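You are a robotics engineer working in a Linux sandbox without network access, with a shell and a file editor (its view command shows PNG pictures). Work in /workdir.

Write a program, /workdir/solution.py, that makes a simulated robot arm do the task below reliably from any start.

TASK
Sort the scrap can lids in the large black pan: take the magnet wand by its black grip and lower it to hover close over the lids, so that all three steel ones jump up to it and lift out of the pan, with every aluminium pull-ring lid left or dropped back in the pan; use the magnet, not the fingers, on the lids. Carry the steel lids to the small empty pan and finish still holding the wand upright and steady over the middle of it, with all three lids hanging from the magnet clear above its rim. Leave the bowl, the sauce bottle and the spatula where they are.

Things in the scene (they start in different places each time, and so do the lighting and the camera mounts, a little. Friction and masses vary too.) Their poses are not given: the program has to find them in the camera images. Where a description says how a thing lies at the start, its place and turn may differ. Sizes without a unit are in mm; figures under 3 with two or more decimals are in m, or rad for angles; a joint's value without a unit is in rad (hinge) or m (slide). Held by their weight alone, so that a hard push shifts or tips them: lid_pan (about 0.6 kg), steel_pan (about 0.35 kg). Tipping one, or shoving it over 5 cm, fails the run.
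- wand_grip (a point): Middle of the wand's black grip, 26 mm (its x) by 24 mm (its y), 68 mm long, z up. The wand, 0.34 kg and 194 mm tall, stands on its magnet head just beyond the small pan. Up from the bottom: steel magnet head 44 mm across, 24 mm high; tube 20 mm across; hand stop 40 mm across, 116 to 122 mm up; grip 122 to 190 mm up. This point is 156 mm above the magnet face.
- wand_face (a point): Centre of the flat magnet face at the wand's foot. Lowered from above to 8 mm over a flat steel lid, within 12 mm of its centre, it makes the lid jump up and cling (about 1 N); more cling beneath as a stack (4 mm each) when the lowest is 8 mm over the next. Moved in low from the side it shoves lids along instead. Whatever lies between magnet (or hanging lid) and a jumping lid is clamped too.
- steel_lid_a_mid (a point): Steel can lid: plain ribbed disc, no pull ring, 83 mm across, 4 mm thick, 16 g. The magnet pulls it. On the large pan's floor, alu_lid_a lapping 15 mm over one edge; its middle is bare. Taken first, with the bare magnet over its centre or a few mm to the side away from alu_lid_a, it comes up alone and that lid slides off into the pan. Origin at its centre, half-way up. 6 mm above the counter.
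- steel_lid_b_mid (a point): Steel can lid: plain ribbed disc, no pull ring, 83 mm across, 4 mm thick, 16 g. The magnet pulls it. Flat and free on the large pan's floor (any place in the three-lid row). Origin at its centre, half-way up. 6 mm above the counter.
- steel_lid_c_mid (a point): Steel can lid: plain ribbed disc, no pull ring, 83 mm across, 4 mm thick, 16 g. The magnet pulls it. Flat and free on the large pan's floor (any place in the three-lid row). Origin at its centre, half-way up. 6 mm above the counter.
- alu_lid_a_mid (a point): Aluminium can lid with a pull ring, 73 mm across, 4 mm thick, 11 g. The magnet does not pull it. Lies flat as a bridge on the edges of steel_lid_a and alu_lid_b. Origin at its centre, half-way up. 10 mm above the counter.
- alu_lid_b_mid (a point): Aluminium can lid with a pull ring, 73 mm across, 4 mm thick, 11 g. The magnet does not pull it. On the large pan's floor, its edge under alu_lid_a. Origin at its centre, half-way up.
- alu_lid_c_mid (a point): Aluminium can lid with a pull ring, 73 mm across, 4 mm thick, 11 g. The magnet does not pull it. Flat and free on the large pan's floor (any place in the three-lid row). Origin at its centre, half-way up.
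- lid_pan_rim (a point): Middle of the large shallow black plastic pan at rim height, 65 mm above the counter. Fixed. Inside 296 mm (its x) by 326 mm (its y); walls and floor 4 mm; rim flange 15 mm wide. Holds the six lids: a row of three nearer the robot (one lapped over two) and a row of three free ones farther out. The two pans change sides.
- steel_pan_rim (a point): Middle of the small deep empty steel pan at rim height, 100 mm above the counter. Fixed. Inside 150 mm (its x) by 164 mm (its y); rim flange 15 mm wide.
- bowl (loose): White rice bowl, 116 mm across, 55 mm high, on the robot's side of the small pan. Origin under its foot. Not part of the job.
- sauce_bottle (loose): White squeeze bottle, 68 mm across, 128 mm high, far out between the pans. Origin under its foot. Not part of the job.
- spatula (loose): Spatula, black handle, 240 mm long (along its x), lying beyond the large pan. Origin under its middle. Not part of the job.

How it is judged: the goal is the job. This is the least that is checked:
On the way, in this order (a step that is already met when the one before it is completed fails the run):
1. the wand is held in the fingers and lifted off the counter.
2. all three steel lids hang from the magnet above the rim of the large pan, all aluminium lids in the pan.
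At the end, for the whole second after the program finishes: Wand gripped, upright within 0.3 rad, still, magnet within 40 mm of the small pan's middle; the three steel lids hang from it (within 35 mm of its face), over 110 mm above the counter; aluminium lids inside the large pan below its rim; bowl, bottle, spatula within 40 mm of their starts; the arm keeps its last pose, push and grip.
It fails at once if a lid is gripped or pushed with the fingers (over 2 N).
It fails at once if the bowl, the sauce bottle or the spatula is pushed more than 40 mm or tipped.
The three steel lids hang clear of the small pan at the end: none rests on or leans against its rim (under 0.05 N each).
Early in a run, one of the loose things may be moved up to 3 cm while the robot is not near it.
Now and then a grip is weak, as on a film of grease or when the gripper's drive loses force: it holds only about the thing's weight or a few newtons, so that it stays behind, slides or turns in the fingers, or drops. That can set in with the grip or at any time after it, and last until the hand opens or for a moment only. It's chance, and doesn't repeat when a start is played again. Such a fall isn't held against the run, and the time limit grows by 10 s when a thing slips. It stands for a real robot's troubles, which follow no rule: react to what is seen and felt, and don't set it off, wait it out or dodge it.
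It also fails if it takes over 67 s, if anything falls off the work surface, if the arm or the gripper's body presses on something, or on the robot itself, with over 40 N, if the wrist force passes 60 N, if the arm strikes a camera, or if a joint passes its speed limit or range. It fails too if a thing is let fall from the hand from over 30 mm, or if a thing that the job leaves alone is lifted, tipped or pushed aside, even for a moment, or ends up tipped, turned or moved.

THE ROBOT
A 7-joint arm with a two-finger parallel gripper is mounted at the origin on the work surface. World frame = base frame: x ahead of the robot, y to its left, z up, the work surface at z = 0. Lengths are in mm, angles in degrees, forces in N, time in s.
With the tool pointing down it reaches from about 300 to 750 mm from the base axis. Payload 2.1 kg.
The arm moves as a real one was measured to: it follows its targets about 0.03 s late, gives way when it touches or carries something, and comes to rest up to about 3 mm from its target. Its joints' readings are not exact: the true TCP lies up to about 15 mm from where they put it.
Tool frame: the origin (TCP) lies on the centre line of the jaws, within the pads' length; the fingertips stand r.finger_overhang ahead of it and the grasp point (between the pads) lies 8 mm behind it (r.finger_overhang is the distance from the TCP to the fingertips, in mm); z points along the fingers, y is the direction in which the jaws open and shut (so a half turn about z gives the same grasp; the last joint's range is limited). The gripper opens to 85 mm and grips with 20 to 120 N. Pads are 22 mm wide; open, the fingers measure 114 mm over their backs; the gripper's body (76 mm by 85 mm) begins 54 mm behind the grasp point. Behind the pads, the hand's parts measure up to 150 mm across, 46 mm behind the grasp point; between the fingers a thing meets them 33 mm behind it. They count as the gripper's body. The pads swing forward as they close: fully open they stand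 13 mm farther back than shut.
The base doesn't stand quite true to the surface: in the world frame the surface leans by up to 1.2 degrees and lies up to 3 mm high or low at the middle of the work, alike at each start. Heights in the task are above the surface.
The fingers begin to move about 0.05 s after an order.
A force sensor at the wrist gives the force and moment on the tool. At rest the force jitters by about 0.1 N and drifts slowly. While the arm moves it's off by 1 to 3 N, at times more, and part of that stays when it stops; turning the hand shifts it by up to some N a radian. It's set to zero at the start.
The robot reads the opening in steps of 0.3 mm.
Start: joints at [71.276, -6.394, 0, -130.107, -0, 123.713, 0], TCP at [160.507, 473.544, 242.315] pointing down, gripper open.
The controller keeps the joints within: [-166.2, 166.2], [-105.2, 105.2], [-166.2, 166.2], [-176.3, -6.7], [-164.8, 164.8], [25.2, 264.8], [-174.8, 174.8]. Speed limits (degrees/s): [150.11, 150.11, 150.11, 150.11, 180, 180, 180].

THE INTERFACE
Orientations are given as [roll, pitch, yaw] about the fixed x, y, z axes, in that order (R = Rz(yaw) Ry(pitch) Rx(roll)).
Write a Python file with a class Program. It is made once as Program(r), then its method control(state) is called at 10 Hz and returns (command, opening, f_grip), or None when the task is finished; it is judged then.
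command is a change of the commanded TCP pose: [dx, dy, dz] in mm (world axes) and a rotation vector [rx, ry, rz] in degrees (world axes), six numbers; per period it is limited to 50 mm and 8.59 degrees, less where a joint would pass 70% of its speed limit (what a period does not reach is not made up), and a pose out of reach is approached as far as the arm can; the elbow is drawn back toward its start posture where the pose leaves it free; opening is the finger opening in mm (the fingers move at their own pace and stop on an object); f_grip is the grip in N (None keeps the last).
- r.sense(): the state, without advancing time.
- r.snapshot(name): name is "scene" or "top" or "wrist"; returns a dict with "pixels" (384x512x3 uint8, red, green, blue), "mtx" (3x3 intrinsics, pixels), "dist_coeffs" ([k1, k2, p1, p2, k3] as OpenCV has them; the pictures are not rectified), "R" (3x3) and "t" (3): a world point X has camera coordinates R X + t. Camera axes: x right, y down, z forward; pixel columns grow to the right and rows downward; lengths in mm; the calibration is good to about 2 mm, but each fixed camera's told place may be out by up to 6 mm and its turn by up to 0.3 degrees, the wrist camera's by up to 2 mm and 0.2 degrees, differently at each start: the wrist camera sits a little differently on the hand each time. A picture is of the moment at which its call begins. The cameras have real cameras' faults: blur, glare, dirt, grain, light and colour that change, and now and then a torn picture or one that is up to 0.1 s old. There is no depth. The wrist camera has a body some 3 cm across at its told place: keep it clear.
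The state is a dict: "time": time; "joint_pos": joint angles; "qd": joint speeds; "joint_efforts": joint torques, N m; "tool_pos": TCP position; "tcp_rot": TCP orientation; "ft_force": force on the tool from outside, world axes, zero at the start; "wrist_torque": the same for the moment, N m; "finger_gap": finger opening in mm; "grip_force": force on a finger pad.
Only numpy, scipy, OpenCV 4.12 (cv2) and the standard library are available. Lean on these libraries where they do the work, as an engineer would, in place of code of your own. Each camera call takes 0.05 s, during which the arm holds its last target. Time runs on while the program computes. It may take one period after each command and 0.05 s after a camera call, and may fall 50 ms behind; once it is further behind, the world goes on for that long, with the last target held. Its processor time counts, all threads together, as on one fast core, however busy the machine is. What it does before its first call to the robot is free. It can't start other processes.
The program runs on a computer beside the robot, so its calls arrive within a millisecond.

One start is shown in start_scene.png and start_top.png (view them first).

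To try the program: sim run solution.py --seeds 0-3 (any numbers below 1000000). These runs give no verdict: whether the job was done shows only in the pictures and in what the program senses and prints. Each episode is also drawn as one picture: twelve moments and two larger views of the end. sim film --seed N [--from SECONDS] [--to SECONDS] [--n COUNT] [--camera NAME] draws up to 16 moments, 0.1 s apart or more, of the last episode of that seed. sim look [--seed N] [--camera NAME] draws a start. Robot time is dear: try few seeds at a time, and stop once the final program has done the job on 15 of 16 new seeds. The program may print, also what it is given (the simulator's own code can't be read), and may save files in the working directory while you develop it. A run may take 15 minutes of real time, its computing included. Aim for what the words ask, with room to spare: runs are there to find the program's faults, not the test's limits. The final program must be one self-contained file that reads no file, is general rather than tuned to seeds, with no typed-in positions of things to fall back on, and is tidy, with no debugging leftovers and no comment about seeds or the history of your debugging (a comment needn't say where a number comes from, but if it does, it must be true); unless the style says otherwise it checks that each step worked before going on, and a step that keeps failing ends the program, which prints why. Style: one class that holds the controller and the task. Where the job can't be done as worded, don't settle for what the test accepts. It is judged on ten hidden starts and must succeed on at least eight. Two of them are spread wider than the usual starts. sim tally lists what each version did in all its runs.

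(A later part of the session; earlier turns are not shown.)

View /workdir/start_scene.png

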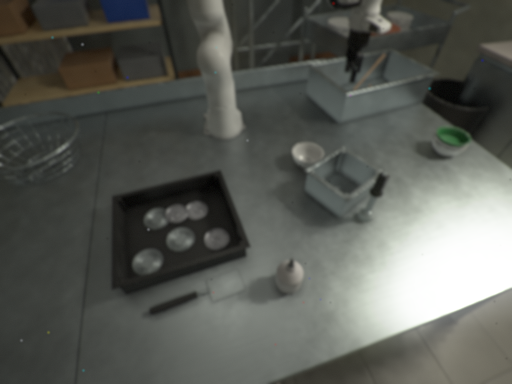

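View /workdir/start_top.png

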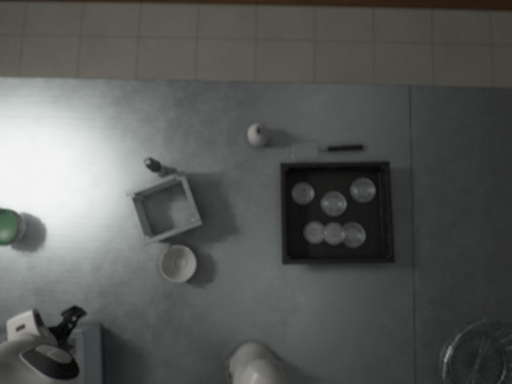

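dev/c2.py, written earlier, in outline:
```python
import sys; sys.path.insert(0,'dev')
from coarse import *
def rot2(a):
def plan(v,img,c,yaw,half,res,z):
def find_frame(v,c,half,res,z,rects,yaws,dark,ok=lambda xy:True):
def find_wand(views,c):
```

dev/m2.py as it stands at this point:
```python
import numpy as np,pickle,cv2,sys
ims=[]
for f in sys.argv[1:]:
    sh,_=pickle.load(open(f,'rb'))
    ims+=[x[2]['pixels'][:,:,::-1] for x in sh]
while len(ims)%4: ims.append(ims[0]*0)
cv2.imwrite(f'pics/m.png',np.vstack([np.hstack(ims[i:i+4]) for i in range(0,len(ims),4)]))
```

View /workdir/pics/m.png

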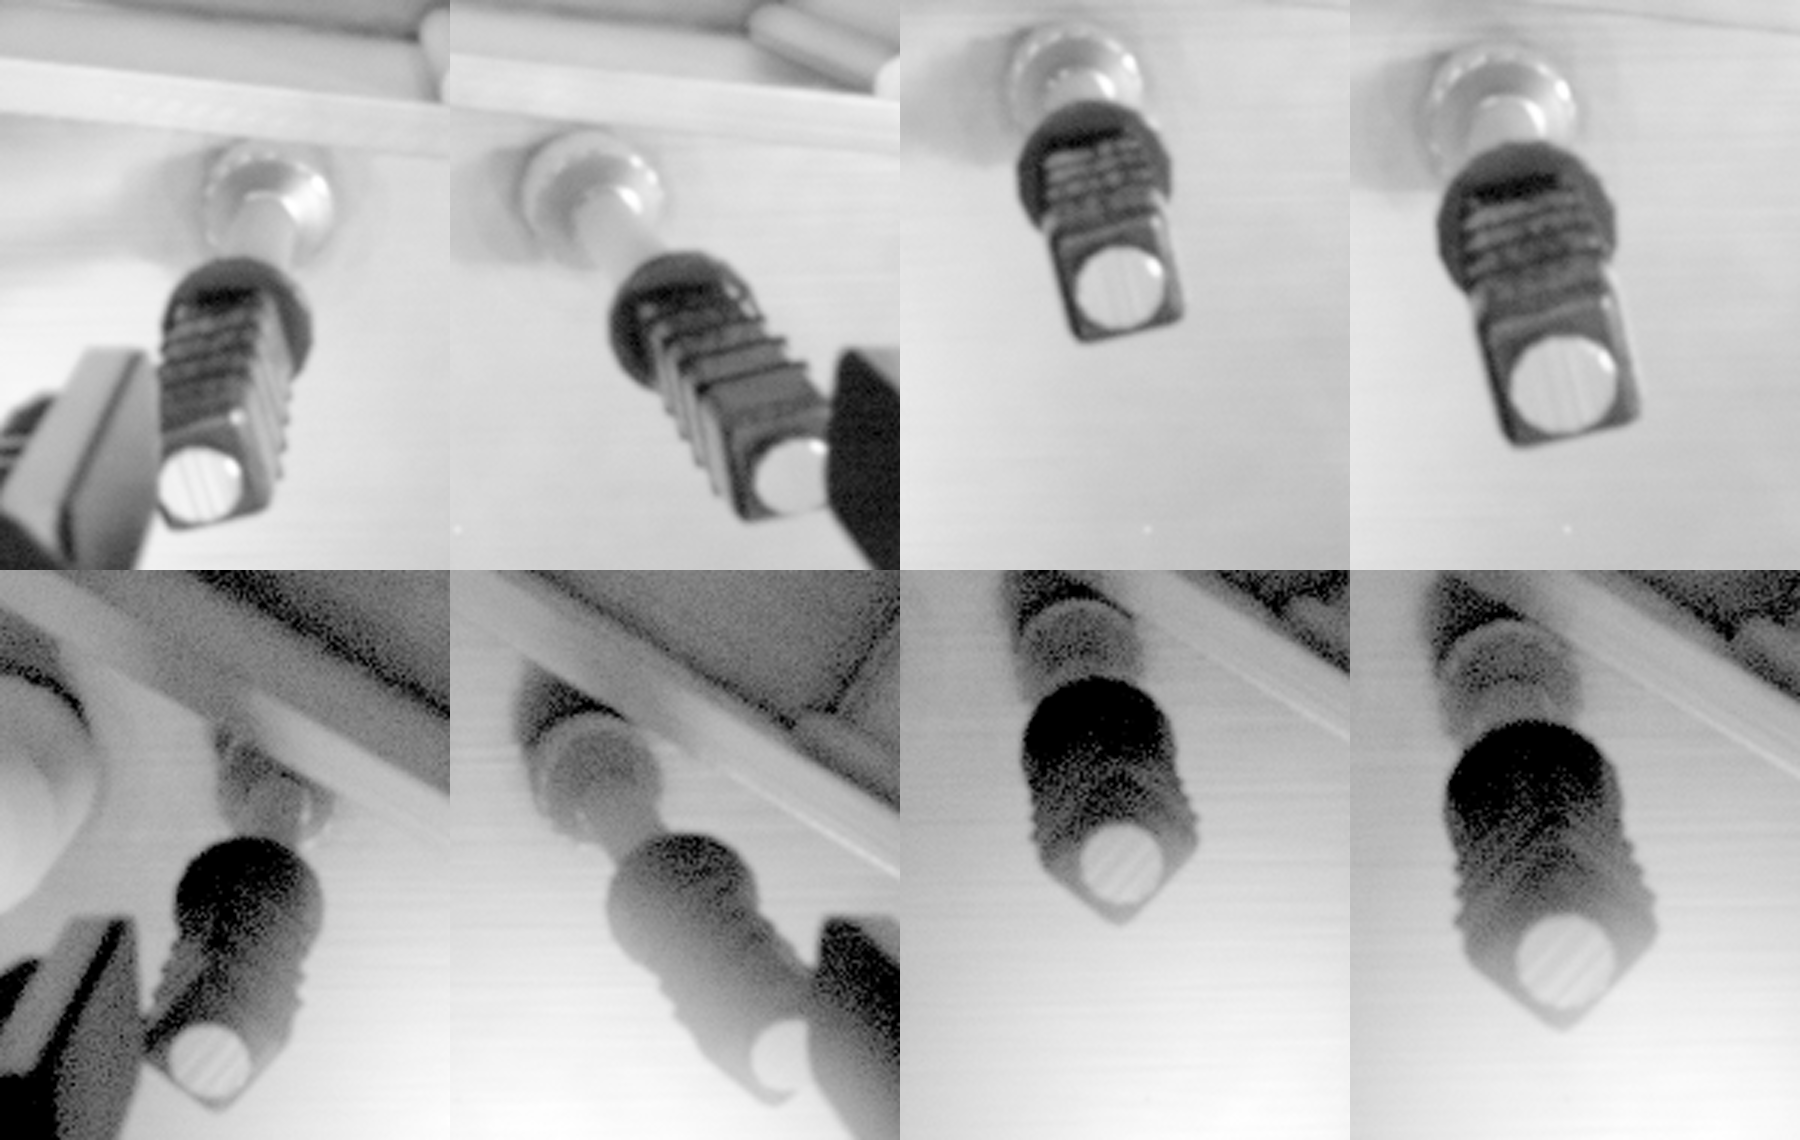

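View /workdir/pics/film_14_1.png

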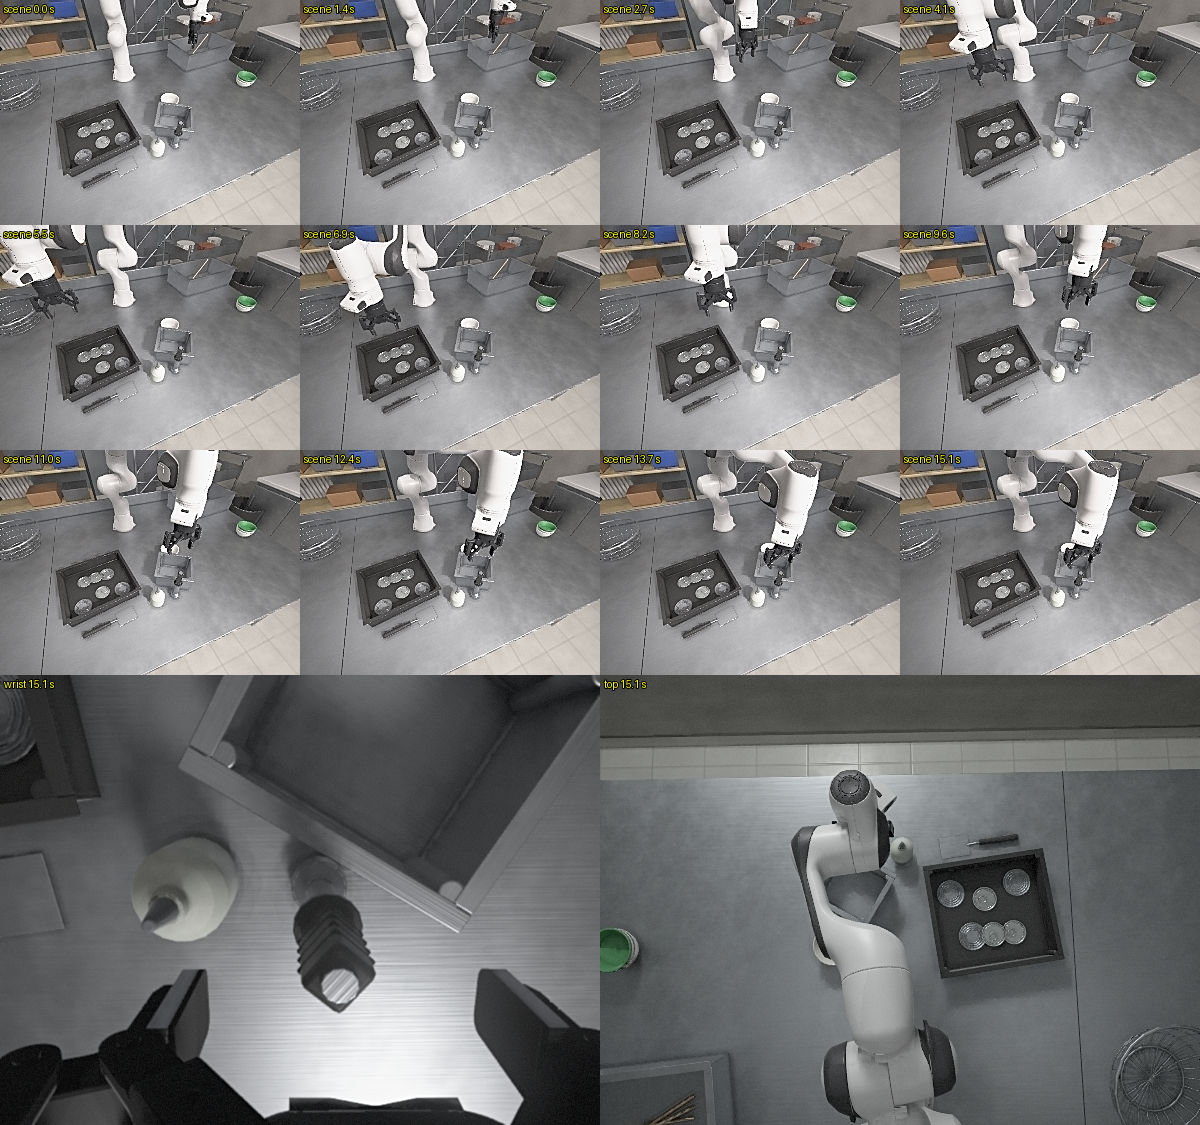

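```bash
cd /workdir; cat > dev/c3.py <<'E'
import sys; sys.path.insert(0,'dev')
from c2 import *
from scipy.optimize import least_squares
np.set_printoptions(precision=2,suppress=True,linewidth=200)
def sample(v,img,P):
    uv=v.proj(P).astype(np.float32)
    return cv2.remap(img,uv[...,0],uv[...,1],cv2.INTER_CUBIC,borderMode=cv2.BORDER_REPLICATE)
def ring_scores(v,c,half,res,z,radii):
    p,A=plan(v,v.log,c,0,half,res,z)
    p=cv2.GaussianBlur(p,(0,0),0.8)
    gx,gy=cv2.Sobel(p,cv2.CV_32F,1,0)/8,cv2.Sobel(p,cv2.CV_32F,0,1)/8
    n=np.hypot(gx,gy)+0.05; gx/=n; gy/=n
    out=[]
    for r in radii:
        m=int(r/res+3); I,J=np.mgrid[-m:m+1,-m:m+1]; d=np.hypot(I,J)+1e-6
        w=np.exp(-.5*(d-r/res)**2/.7**2); w/=w.sum()
        out.append(-cv2.filter2D(gx,-1,w*J/d)-cv2.filter2D(gy,-1,w*I/d))
    return np.array(out),A
def fit_circle(v,c,z,r,span,img=None):
    img=v.gray if img is None else img
    a=np.linspace(0,2*np.pi,90,endpoint=False); n=np.c_[np.cos(a),np.sin(a)]
    x=np.r_[c,r]
    for sp in (span,span*.6):
        rr=x[2]+np.linspace(-sp,sp,41)
        P=x[:2]+n[:,None]*rr[None,:,None]
        pr=sample(v,img,np.dstack([P,np.full(P.shape[:2],z)]))
        g=-ni.gaussian_filter1d(pr,1.5,axis=1,order=1)
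        k=g.argmax(1); ok=(k>1)&(k<39)&(g.max(1)>0.2*np.median(g.max(1)))
        E=P[np.arange(90),k][ok]
        f=least_squares(lambda q:np.hypot(*(E-q[:2]).T)-q[2],x,loss='cauchy',f_scale=sp/8)
        x=f.x
    return x,(np.abs(f.fun)<span/6).sum()/90
def tri(eyes,pts):
    A=0;b=0
    for e,p in zip(eyes,pts):
        d=(p-e)/np.linalg.norm(p-e); M=np.eye(3)-np.outer(d,d); A=A+M; b=b+M@e
    return np.linalg.solve(A,b)
if __name__=='__main__':
  for s in (0,1):
    sh,_=pickle.load(open(f'data/surv_{s}.pkl','rb'))
    d=pickle.load(open(f'data/start_{s}.pkl','rb'))
    big,small,w=coarse(View(d['top']),View(d['scene']))
    res=[]
    for k in range(3):
        v=View([sh[k][2]])
        radii=np.arange(34,45,1.)
        S,A=ring_scores(v,big[1],(170,190),1.25,8,radii)
        M=S.max(0); L=[]
        for i in range(7):
            q=np.unravel_index(M.argmax(),M.shape); c=(A@[q[1],q[0],1])[:2]
            r=radii[S[:,q[0],q[1]].argmax()]
            x,ql=fit_circle(v,c,8,r,3)
            x2,_=fit_circle(v,c,8,r,3,v.log)
            R=41.5 if x[2]>39 else 36.5
            print(s,k,round(M[q],2),x,ql.round(2),'z',(v.eye[2]+(8-v.eye[2])*R/x[2]).round(1),(v.eye[2]+(8-v.eye[2])*R/x2[2]).round(1),S[:,q[0],q[1]])
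            L.append(np.r_[x[:2],8])
            cv2.circle(M,(q[1],q[0]),32,0,-1)
        res.append((v.eye,np.array(L[:6])))
    for p in res[0][1]:
        ps=[L[np.linalg.norm(L-p,axis=1).argmin()] for e,L in res]; es=[e for e,L in res]
        print(tri(es[:2],ps[:2]),tri(es,ps))
    es=[];ps=[]
    for k in (4,5,6,7):
        v=View([sh[k][2]]); radii=np.arange(6,11,.5)
        S,A=ring_scores(v,w[1],(35,35),.5,194,radii)
        q=np.unravel_index(S.argmax(),S.shape); c=(A@[q[2],q[1],1])[:2]
        x,ql=fit_circle(v,c,194,radii[q[0]],1.5)
        print('cap',S.max(),x,ql,w[1]); es.append(v.eye); ps.append(np.r_[x[:2],194])
    P=tri(es,ps); print(P,tri(es[:2],ps[:2]),'R',x[2]*(P[2]-v.eye[2])/(194-v.eye[2]))
E
python3 dev/c3.py
```

```text
0 0 0.82 [603.5  220.76  36.89] 0.71 z 12.5 21.6 [ 0.41  0.63  0.77  0.82  0.82  0.77  0.65  0.42  0.15 -0.01 -0.03]
0 0 0.78 [585.81 122.21  42.08] 0.71 z 13.8 17.8 [ 0.13  0.09  0.01 -0.04  0.03  0.26  0.53  0.71  0.78  0.77  0.68]
0 0 0.7 [435.54 144.79  37.24] 0.63 z 16.4 23.6 [ 0.14  0.38  0.6   0.7   0.7   0.6   0.34 -0.01 -0.27 -0.33 -0.27]
0 0 0.68 [572.4   24.44  42.17] 0.6 z 14.8 18.2 [0.15 0.24 0.26 0.22 0.22 0.32 0.48 0.62 0.68 0.66 0.58]
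0 0 0.67 [439.96 208.06  36.89] 0.62 z 12.5 15.4 [ 0.38  0.54  0.64  0.67  0.65  0.55  0.37  0.15  0.01 -0.01  0.03]
0 0 0.62 [430.44  81.65  41.79] 0.69 z 10.9 14.9 [-0.08 -0.07  0.01  0.13  0.29  0.44  0.55  0.61  0.62  0.57  0.41]
0 0 0.33 [660.85  43.09  32.03] 0.28 z -51.2 -41.3 [ 0.33  0.3   0.25  0.21  0.17  0.12  0.08  0.03  0.   -0.02 -0.03]
0 1 0.76 [584.79 121.53  42.08] 0.56 z 13.9 16.9 [ 0.06  0.02 -0.07 -0.11  0.01  0.28  0.54  0.7   0.76  0.75  0.63]
0 1 0.76 [571.4   23.34  42.14] 0.59 z 14.5 18.1 [0.03 0.06 0.09 0.13 0.2  0.33 0.51 0.68 0.76 0.76 0.69]
0 1 0.62 [429.54  80.7   41.86] 0.59 z 11.7 16.0 [-0.02 -0.01  0.01  0.06  0.18  0.34  0.49  0.59  0.62  0.6   0.48]
0 1 0.62 [602.41 219.59  37.24] 0.56 z 16.4 23.4 [ 0.35  0.49  0.59  0.62  0.59  0.46  0.24  0.04 -0.08 -0.1  -0.06]
0 1 0.6 [439.02 206.81  37.16] 0.77 z 15.5 17.2 [0.29 0.45 0.56 0.6  0.58 0.48 0.3  0.11 0.02 0.03 0.07]
0 1 0.59 [434.6  144.65  37.68] 0.64 z 21.2 24.6 [ 0.2   0.36  0.51  0.59  0.59  0.5   0.28 -0.02 -0.24 -0.29 -0.24]
0 1 0.29 [621.11 319.58  34.1 ] 0.19 z -21.9 2.4 [0.29 0.29 0.27 0.24 0.21 0.18 0.15 0.12 0.1  0.08 0.08]
0 2 0.81 [601.89 220.45  37.02] 0.74 z 12.9 16.4 [ 0.42  0.64  0.77  0.81  0.77  0.6   0.33  0.07 -0.07 -0.1  -0.05]
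0 2 0.77 [584.57 122.43  41.94] 0.7 z 11.6 15.1 [ 0.08  0.05 -0.03 -0.07  0.    0.24  0.52  0.71  0.77  0.75  0.6 ]
0 2 0.67 [571.15  23.96  41.98] 0.66 z 11.9 15.7 [0.07 0.11 0.13 0.16 0.2  0.31 0.46 0.6  0.67 0.64 0.5 ]
0 2 0.62 [429.17  80.92  41.71] 0.69 z 9.7 12.4 [-0.04 -0.02  0.03  0.11  0.21  0.35  0.5   0.6   0.62  0.57  0.37]
0 2 0.59 [433.85 144.71  37.66] 0.78 z 18.6 20.1 [ 0.17  0.33  0.49  0.59  0.59  0.47  0.2  -0.1  -0.27 -0.28 -0.2 ]
0 2 0.54 [438.68 207.48  37.17] 0.79 z 14.2 15.8 [0.2  0.36 0.49 0.54 0.51 0.38 0.19 0.04 0.   0.05 0.1 ]
0 2 0.23 [598.98 317.83  38.43] 0.27 z 25.2 27.8 [0.03 0.07 0.13 0.18 0.22 0.23 0.2  0.15 0.1  0.05 0.02]
[604.7  221.22   4.26] [604.   221.18   4.98]
[586.3  121.99   5.65] [585.94 122.17   5.88]
[435.1  144.77   7.54] [434.61 144.58   9.42]
[573.53  23.12   3.86] [573.07  23.16   4.3 ]
[439.84 208.49   3.65] [439.33 208.06   5.7 ]
[430.19  81.     4.63] [429.75  81.     6.49]
cap 0.7403816 [ 642.84 -278.03    7.88] 0.5777777777777777 [ 625.9  -278.14]
cap 0.6519855 [ 640.36 -275.98    7.8 ] 0.4 [ 625.9  -278.14]
cap 0.75448114 [ 640.72 -277.18    8.1 ] 0.6777777777777778 [ 625.9  -278.14]
cap 0.7552476 [ 641.1  -276.45    8.16] 0.6777777777777778 [ 625.9  -278.14]
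[ 639.31 -277.23  197.81] [ 639.43 -277.31  197.72] R 7.973418101604697
1 0 0.82 [ 562.78 -262.8    37.2 ] 0.81 z 16.0 21.6 [ 0.14  0.44  0.7   0.81  0.82  0.77  0.6   0.29 -0.03 -0.17 -0.17]
1 0 0.79 [ 579.07 -159.97   41.68] 0.71 z 9.9 14.6 [-0.02 -0.02 -0.    0.08  0.27  0.52  0.69  0.77  0.79  0.76  0.66]
1 0 0.63 [ 455.23 -286.23   37.33] 0.62 z 17.4 22.8 [-0.21  0.08  0.43  0.61  0.63  0.55  0.36  0.1  -0.16 -0.32 -0.36]
1 0 0.63 [ 449.36 -222.39   41.63] 0.73 z 9.3 17.2 [ 0.12  0.09  0.01 -0.05 -0.01  0.18  0.42  0.58  0.63  0.6   0.48]
1 0 0.63 [ 459.96 -349.15   37.18] 0.63 z 15.8 20.2 [-0.07  0.26  0.51  0.62  0.63  0.56  0.37  0.06 -0.2  -0.26 -0.21]
1 0 0.52 [ 614.65 -361.47   44.08] 0.41 z 32.8 34.1 [-0.    0.08  0.11  0.05 -0.04 -0.07  0.01  0.17  0.36  0.48  0.52]
1 0 0.3 [ 541.56 -151.58   43.83] 0.41 z 30.5 44.4 [0.17 0.2  0.22 0.23 0.23 0.23 0.24 0.26 0.27 0.29 0.3 ]
1 1 0.82 [ 610.73 -363.02   41.81] 0.62 z 11.1 16.6 [0.13 0.13 0.1  0.15 0.29 0.5  0.69 0.79 0.82 0.81 0.71]
1 1 0.8 [ 560.04 -263.18   36.95] 0.74 z 13.1 16.7 [ 0.35  0.59  0.75  0.8   0.79  0.71  0.51  0.22 -0.03 -0.11 -0.07]
1 1 0.66 [ 576.22 -161.37   41.45] 0.52 z 7.5 12.7 [-0.01 -0.05 -0.05  0.03  0.21  0.42  0.57  0.65  0.66  0.63  0.52]
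1 1 0.65 [ 453.14 -285.33   37.09] 0.62 z 14.8 20.7 [-0.09  0.2   0.51  0.65  0.62  0.49  0.3   0.06 -0.17 -0.32 -0.36]
1 1 0.62 [ 457.83 -348.75   36.83] 0.64 z 11.8 20.6 [-0.01  0.29  0.53  0.62  0.62  0.53  0.31  0.   -0.22 -0.27 -0.22]
1 1 0.61 [ 447.22 -223.18   41.52] 0.62 z 8.2 16.0 [ 0.15  0.15 -0.   -0.12 -0.08  0.15  0.42  0.57  0.61  0.58  0.47]
1 1 0.31 [ 537.7  -155.88   43.78] 0.32 z 30.0 35.4 [0.21 0.23 0.24 0.24 0.25 0.25 0.26 0.28 0.29 0.31 0.31]
1 2 0.82 [ 561.28 -262.63   36.78] 0.71 z 10.6 16.7 [ 0.18  0.5   0.73  0.82  0.82  0.73  0.51  0.17 -0.12 -0.2  -0.15]
1 2 0.73 [ 577.42 -160.23   41.51] 0.67 z 8.1 12.7 [0.15 0.09 0.   0.01 0.16 0.41 0.62 0.71 0.73 0.67 0.52]
1 2 0.68 [ 453.21 -285.51   37.26] 0.64 z 15.0 20.5 [-0.25 -0.02  0.38  0.65  0.68  0.58  0.35  0.03 -0.25 -0.39 -0.41]
1 2 0.65 [ 611.86 -362.73   41.92] 0.63 z 11.5 17.8 [0.31 0.35 0.24 0.09 0.06 0.22 0.44 0.6  0.65 0.6  0.44]
1 2 0.63 [ 447.48 -222.47   41.67] 0.72 z 9.4 12.1 [ 0.14  0.16  0.06 -0.05 -0.07  0.1   0.39  0.58  0.63  0.59  0.44]
1 2 0.62 [ 458.23 -348.86   37.13] 0.7 z 13.8 17.9 [-0.03  0.25  0.51  0.62  0.62  0.52  0.28 -0.06 -0.29 -0.32 -0.25]
1 2 0.29 [ 654.1  -359.49   34.06] 0.28 z -16.5 -8.0 [0.29 0.25 0.16 0.07 0.02 0.   0.02 0.03 0.04 0.04 0.05]
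[ 561.79 -262.88    7.02] [ 561.7  -262.78    7.12]
[ 579.21 -159.54    4.36] [ 578.78 -159.58    5.15]
[ 453.72 -285.74   11.3 ] [ 453.4  -285.64   12.14]
[ 448.6  -222.41    5.5 ] [ 448.11 -222.52    7.07]
[ 458.68 -348.71    9.42] [ 458.43 -348.57   10.  ]
[ 615.88 -363.29    1.8 ] [ 615.23 -363.45    2.52]
cap 0.6926378 [715.05  87.92   7.76] 0.6222222222222222 [697.25  87.03]
cap 0.5298827 [713.33  87.26   6.66] 0.3333333333333333 [697.25  87.03]
cap 0.69133615 [713.68  87.81   7.69] 0.6555555555555556 [697.25  87.03]
cap 0.6379154 [713.37  88.14   7.58] 0.7444444444444445 [697.25  87.03]
[714.16  87.9  193.39] [714.75  87.81 193.05] R 7.607020628222547
```

```bash
cd /workdir; sed '/^class Program/,$d' dev/grab1.py > dev/lib.py; sed -n '/^from scipy.opt/,/^if __name__/p' dev/c3.py | grep -v __name__ >> dev/lib.py
cat >> dev/lib.py <<'E'
def lids_in(v,c,n=6):
    radii=np.arange(35,44,1.)
    S,A=ring_scores(v,c,(170,190),1.25,8,radii); M=S.max(0); L=[]
    for i in range(n):
        q=np.unravel_index(M.argmax(),M.shape); c=(A@[q[1],q[0],1])[:2]
        x,ql=fit_circle(v,c,8,radii[S[:,q[0],q[1]].argmax()],3); L.append(x)
        cv2.circle(M,(q[1],q[0]),32,0,-1)
    return np.array(L)
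def cap_in(v,c):
    radii=np.arange(7,9.5,.5)
    S,A=ring_scores(v,c,(40,40),.5,194,radii)
    q=np.unravel_index(S.argmax(),S.shape); c=(A@[q[2],q[1],1])[:2]
    x,ql=fit_circle(v,c,194,radii[q[0]],1.5); return np.r_[x[:2],194]
def grip_yaw(v,P):
    best=[]
    t=np.linspace(-7,7,15)
    for yaw in range(-45,45,2):
      for h in (10,10.5,11,11.5,12,12.5,13):
        sc=0
        for k in range(4):
            Rz=rot2(yaw+90*k)
            q=np.stack([np.c_[t*0+h+d,t]@Rz.T+P[:2] for d in (-.8,.8)])
            g=sample(v,v.log,np.dstack([q,np.full(q.shape[:2],P[2]-4)]))
            sc+=max(0,np.mean(g[1]-g[0]))
        best.append((sc,yaw,h))
    return max(best)
E
cp dev/lib.py dev/grab2.py; sed -n '/^class Program/,/def look/p' dev/grab1.py | grep -v "def look" | sed 's/surv/pick/g' >> dev/grab2.py
cat >> dev/grab2.py <<'E'
    def snap(s,name):
        st=s.r.sense(); x=s.r.snapshot('wrist'); s.shots.append((name,st,x)); return View([x])
    def look(s,name,p,yaw=0):
        yield from s.move(p,down(yaw)); yield from s.wait(3)
        return s.snap(name)
    def task(s):
        s.p=s.st['tool_pos'].copy(); s.R=Rot.from_euler('xyz',s.st['tcp_rot'],degrees=True)
        top=View([s.r.snapshot('top') for _ in range(3)]); sce=View([s.r.snapshot('scene') for _ in range(3)])
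        big,small,w=coarse(top,sce)
        b=big[1]; w=w[1]
        yield from s.move(s.p+[60,-40,70],s.R)
        vs=[]
        for dy in (75,-55):
            vs.append((yield from s.look('big',[b[0]+25,b[1]+dy,290])))
        L0,L1=[lids_in(v,b) for v in vs]; steel=[]
        for x in L0:
            y=L1[np.linalg.norm(L1-x,axis=1).argmin()]
            P=tri([v.eye for v in vs],[np.r_[x[:2],8],np.r_[y[:2],8]]); print(x,y,P)
            if x[2]+y[2]>79: steel.append(P)
        steel.sort(key=lambda p:p[0])
        vs=[]
        for d in ([15,45,250],[15,-45,250]):
            vs.append((yield from s.look('wand',np.r_[w,0]+d)))
        P=tri([v.eye for v in vs],[cap_in(v,w) for v in vs]); ys=[grip_yaw(v,P) for v in vs]; print('cap',P,w,ys)
        yaw=max(ys)[1]
        v=yield from s.look('wand',P+[0,0,30],yaw); print(cap_in(v,P[:2]),grip_yaw(v,P))
        v=yield from s.look('open',P+[0,0,-30],yaw)
        s.open=0
        for i in range(10):
            yield from s.wait(1); print(s.st['finger_gap'],s.st['grip_force'],s.st['ft_force'])
        s.snap('shut')
        hang=164
        yield from s.look('lift',s.p+[0,0,20],yaw); print(s.st['ft_force'])
        yield from s.look('lift',s.p+[0,0,140],yaw); print(s.st['ft_force'])
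        for i,L in enumerate(steel):
            yield from s.look('view',[L[0]+75,L[1]-15,hang+(160 if i==0 else 105)])
            yield from s.look('over',[L[0],L[1],hang+105])
            z0=L[2]+2+hang+4*i
            yield from s.look('d',[L[0],L[1],z0+20]); f0=s.st['ft_force'][2]
            for g in range(18,-8,-2):
                yield np.array([0,0,-2,0,0,0.]); s.p[2]-=2
                yield from s.wait(1); s.snap('d%d'%g)
                print(i,g,s.st['tool_pos'][2]-z0,s.st['ft_force'],s.st['wrist_torque'])
                if s.st['ft_force'][2]-f0>1.5: break
            yield from s.look('up',[L[0],L[1],hang+105])
        yield from s.look('up',[L[0],L[1],hang+165])
        yield from s.look('end',[small[1][0]+14,small[1][1],hang+165])
        yield from s.look('end',[small[1][0]+14,small[1][1],hang+133])
E
sim run dev/grab2.py --seeds 2-2
```

```text
seed 2: ran (37.29 s, 0.24 s of it while the program computed)
  peaks (forces smoothed over 0.04 s; joint_speed as a share of its limit): {'wrist_N': 7.24, 'joint_speed': 0.52}
  printed:
    [552.78 228.9   36.73] [552.28 228.14  36.95] [552.99 228.54   5.58]
    [607.41 327.48  41.5 ] [607.51 326.2   41.71] [608.81 327.86   3.85]
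    [584.8  124.15  41.36] [584.6  122.89  41.54] [585.8  122.51   3.89]
    [445.31 240.73  36.92] [445.04 241.25  37.07] [445.29 240.93   9.64]
    [442.98 178.06  36.29] [442.62 177.35  36.51] [442.63 177.44   5.73]
    [448.11 304.06  41.53] [448.03 303.35  41.54] [447.93 304.14   5.72]
    cap [ 686.99 -146.58  195.62] [ 678.02 -148.2 ] [(np.float32(1.5703837), -11, 11.5), (np.float32(0.5873313), -15, 13)]
    [ 687.7  -146.77  194.  ] (np.float32(1.0322547), -13, 11.5)
    79.52 0.0 [-0.61 -0.55 -0.05]
    65.8 0.0 [-0.53 -0.47 -0.28]
    51.239999999999995 0.0 [-0.52 -0.57 -0.1 ]
    35.559999999999995 0.0 [-0.5  -0.53 -0.04]
    23.24 59.081876277923584 [ 0.42  0.97 -2.5 ]
    23.24 59.5770800113678 [-0.72 -0.52 -0.21]
    23.24 59.839122891426086 [-0.73 -0.61  0.8 ]
    23.24 59.833409786224365 [-0.85 -0.66  0.98]
    23.24 59.83099937438965 [-0.84 -0.56  1.33]
    23.24 59.835087060928345 [-0.88 -0.58  1.28]
    [-0.75 -0.41 -4.36]
    [-0.61 -0.69 -3.84]
    0 18 16.19291560350493 [-1.02 -0.43 -4.09] [ 0.03 -0.02 -0.01]
    0 16 14.325865235362073 [-0.63 -0.67 -3.81] [ 0.06 -0.04 -0.  ]
    0 14 12.537808899393127 [-0.71 -0.48 -3.75] [ 0.06 -0.05 -0.  ]
    0 12 10.39804128872376 [-0.88 -0.75 -3.63] [ 0.06 -0.05 -0.01]
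    0 10 8.384329859790967 [-0.84 -0.33 -4.01] [ 0.06 -0.05 -0.02]
    0 8 6.330311115238743 [-0.71 -0.33 -3.96] [ 0.07 -0.06 -0.01]
    0 6 4.305005052027894 [-0.72 -0.59 -4.  ] [ 0.07 -0.06 -0.  ]
    0 4 2.6231661754865456 [-1.48 -0.63 -2.97] [ 0.09  0.23 -0.01]
    0 2 2.5259982345837955 [-1.02 -0.96  0.59] [-0.09  0.16 -0.  ]
    1 18 15.885922516734666 [-1.04 -0.48 -4.21] [ 0.02 -0.02 -0.  ]
    1 16 14.27280022360469 [-0.71 -0.47 -3.55] [ 0.02 -0.06 -0.01]
    1 14 12.333878158906458 [-0.74 -0.75 -3.35] [ 0.02 -0.07 -0.01]
    1 12 10.250130150062517 [-0.61 -0.48 -3.51] [ 0.02 -0.07 -0.  ]
    1 10 8.195213656867907 [-0.77 -0.4  -3.81] [ 0.02 -0.07 -0.01]
    1 8 6.147757123929324 [-0.48 -0.34 -3.67] [ 0.02 -0.08 -0.01]
    1 6 4.089638755366877 [-0.54 -0.58 -3.9 ] [ 0.03 -0.06 -0.01]
    1 4 3.1187704829409313 [-1.01 -0.59 -1.82] [-0.01  0.05 -0.02]
    2 18 15.545164062312296 [-1.25 -0.64 -3.77] [ 0.02 -0.03 -0.01]
    2 16 14.160975096318055 [-0.73 -0.31 -3.35] [ 0.06 -0.06 -0.01]
    2 14 12.072803925411392 [-0.93 -0.52 -3.67] [ 0.06 -0.08 -0.01]
    2 12 10.03536459819648 [-0.85 -0.67 -3.68] [ 0.06 -0.07 -0.01]
    2 10 7.9558520120610865 [-0.66 -0.38 -3.87] [ 0.06 -0.07 -0.01]
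    2 8 5.9028126469322615 [-0.83 -0.32 -4.28] [ 0.05 -0.07 -0.01]
    2 6 3.8400017816504715 [-0.76 -0.37 -4.13] [ 0.06 -0.07 -0.01]
    2 4 3.2168898563742516 [-1.08 -0.88 -1.57] [ 0.01  0.06 -0.01]
seed 2 drawn, picture: /workdir/pics/film_15_2.png
1 run
```

View /workdir/pics/film_15_2.png

```bash
cd /workdir; cat > dev/m2.py <<'E'
import numpy as np,pickle,cv2,sys,re
ims=[]
pat=sys.argv[1]
for f in sys.argv[2:]:
    sh=pickle.load(open(f,'rb'))[0]
    for i,x in enumerate(sh):
        if re.fullmatch(pat,x[0]):
            im=x[2]['pixels'][:,:,::-1].astype(float); im=(255*(im/np.percentile(im,98)).clip(0,1)**.6).astype(np.uint8).copy()
            cv2.putText(im,'%d %s %.1f'%(i,x[0],x[1]['time']),(5,20),0,0.7,(0,255,255),2); ims.append(im)
while len(ims)%4: ims.append(ims[0]*0)
cv2.imwrite(f'pics/m.png',np.vstack([np.hstack(ims[i:i+4]) for i in range(0,len(ims),4)]))
E
python3 dev/m2.py 'open|shut|lift|view|over|up|end' data/pick_0.pkl
```

View /workdir/pics/m.png

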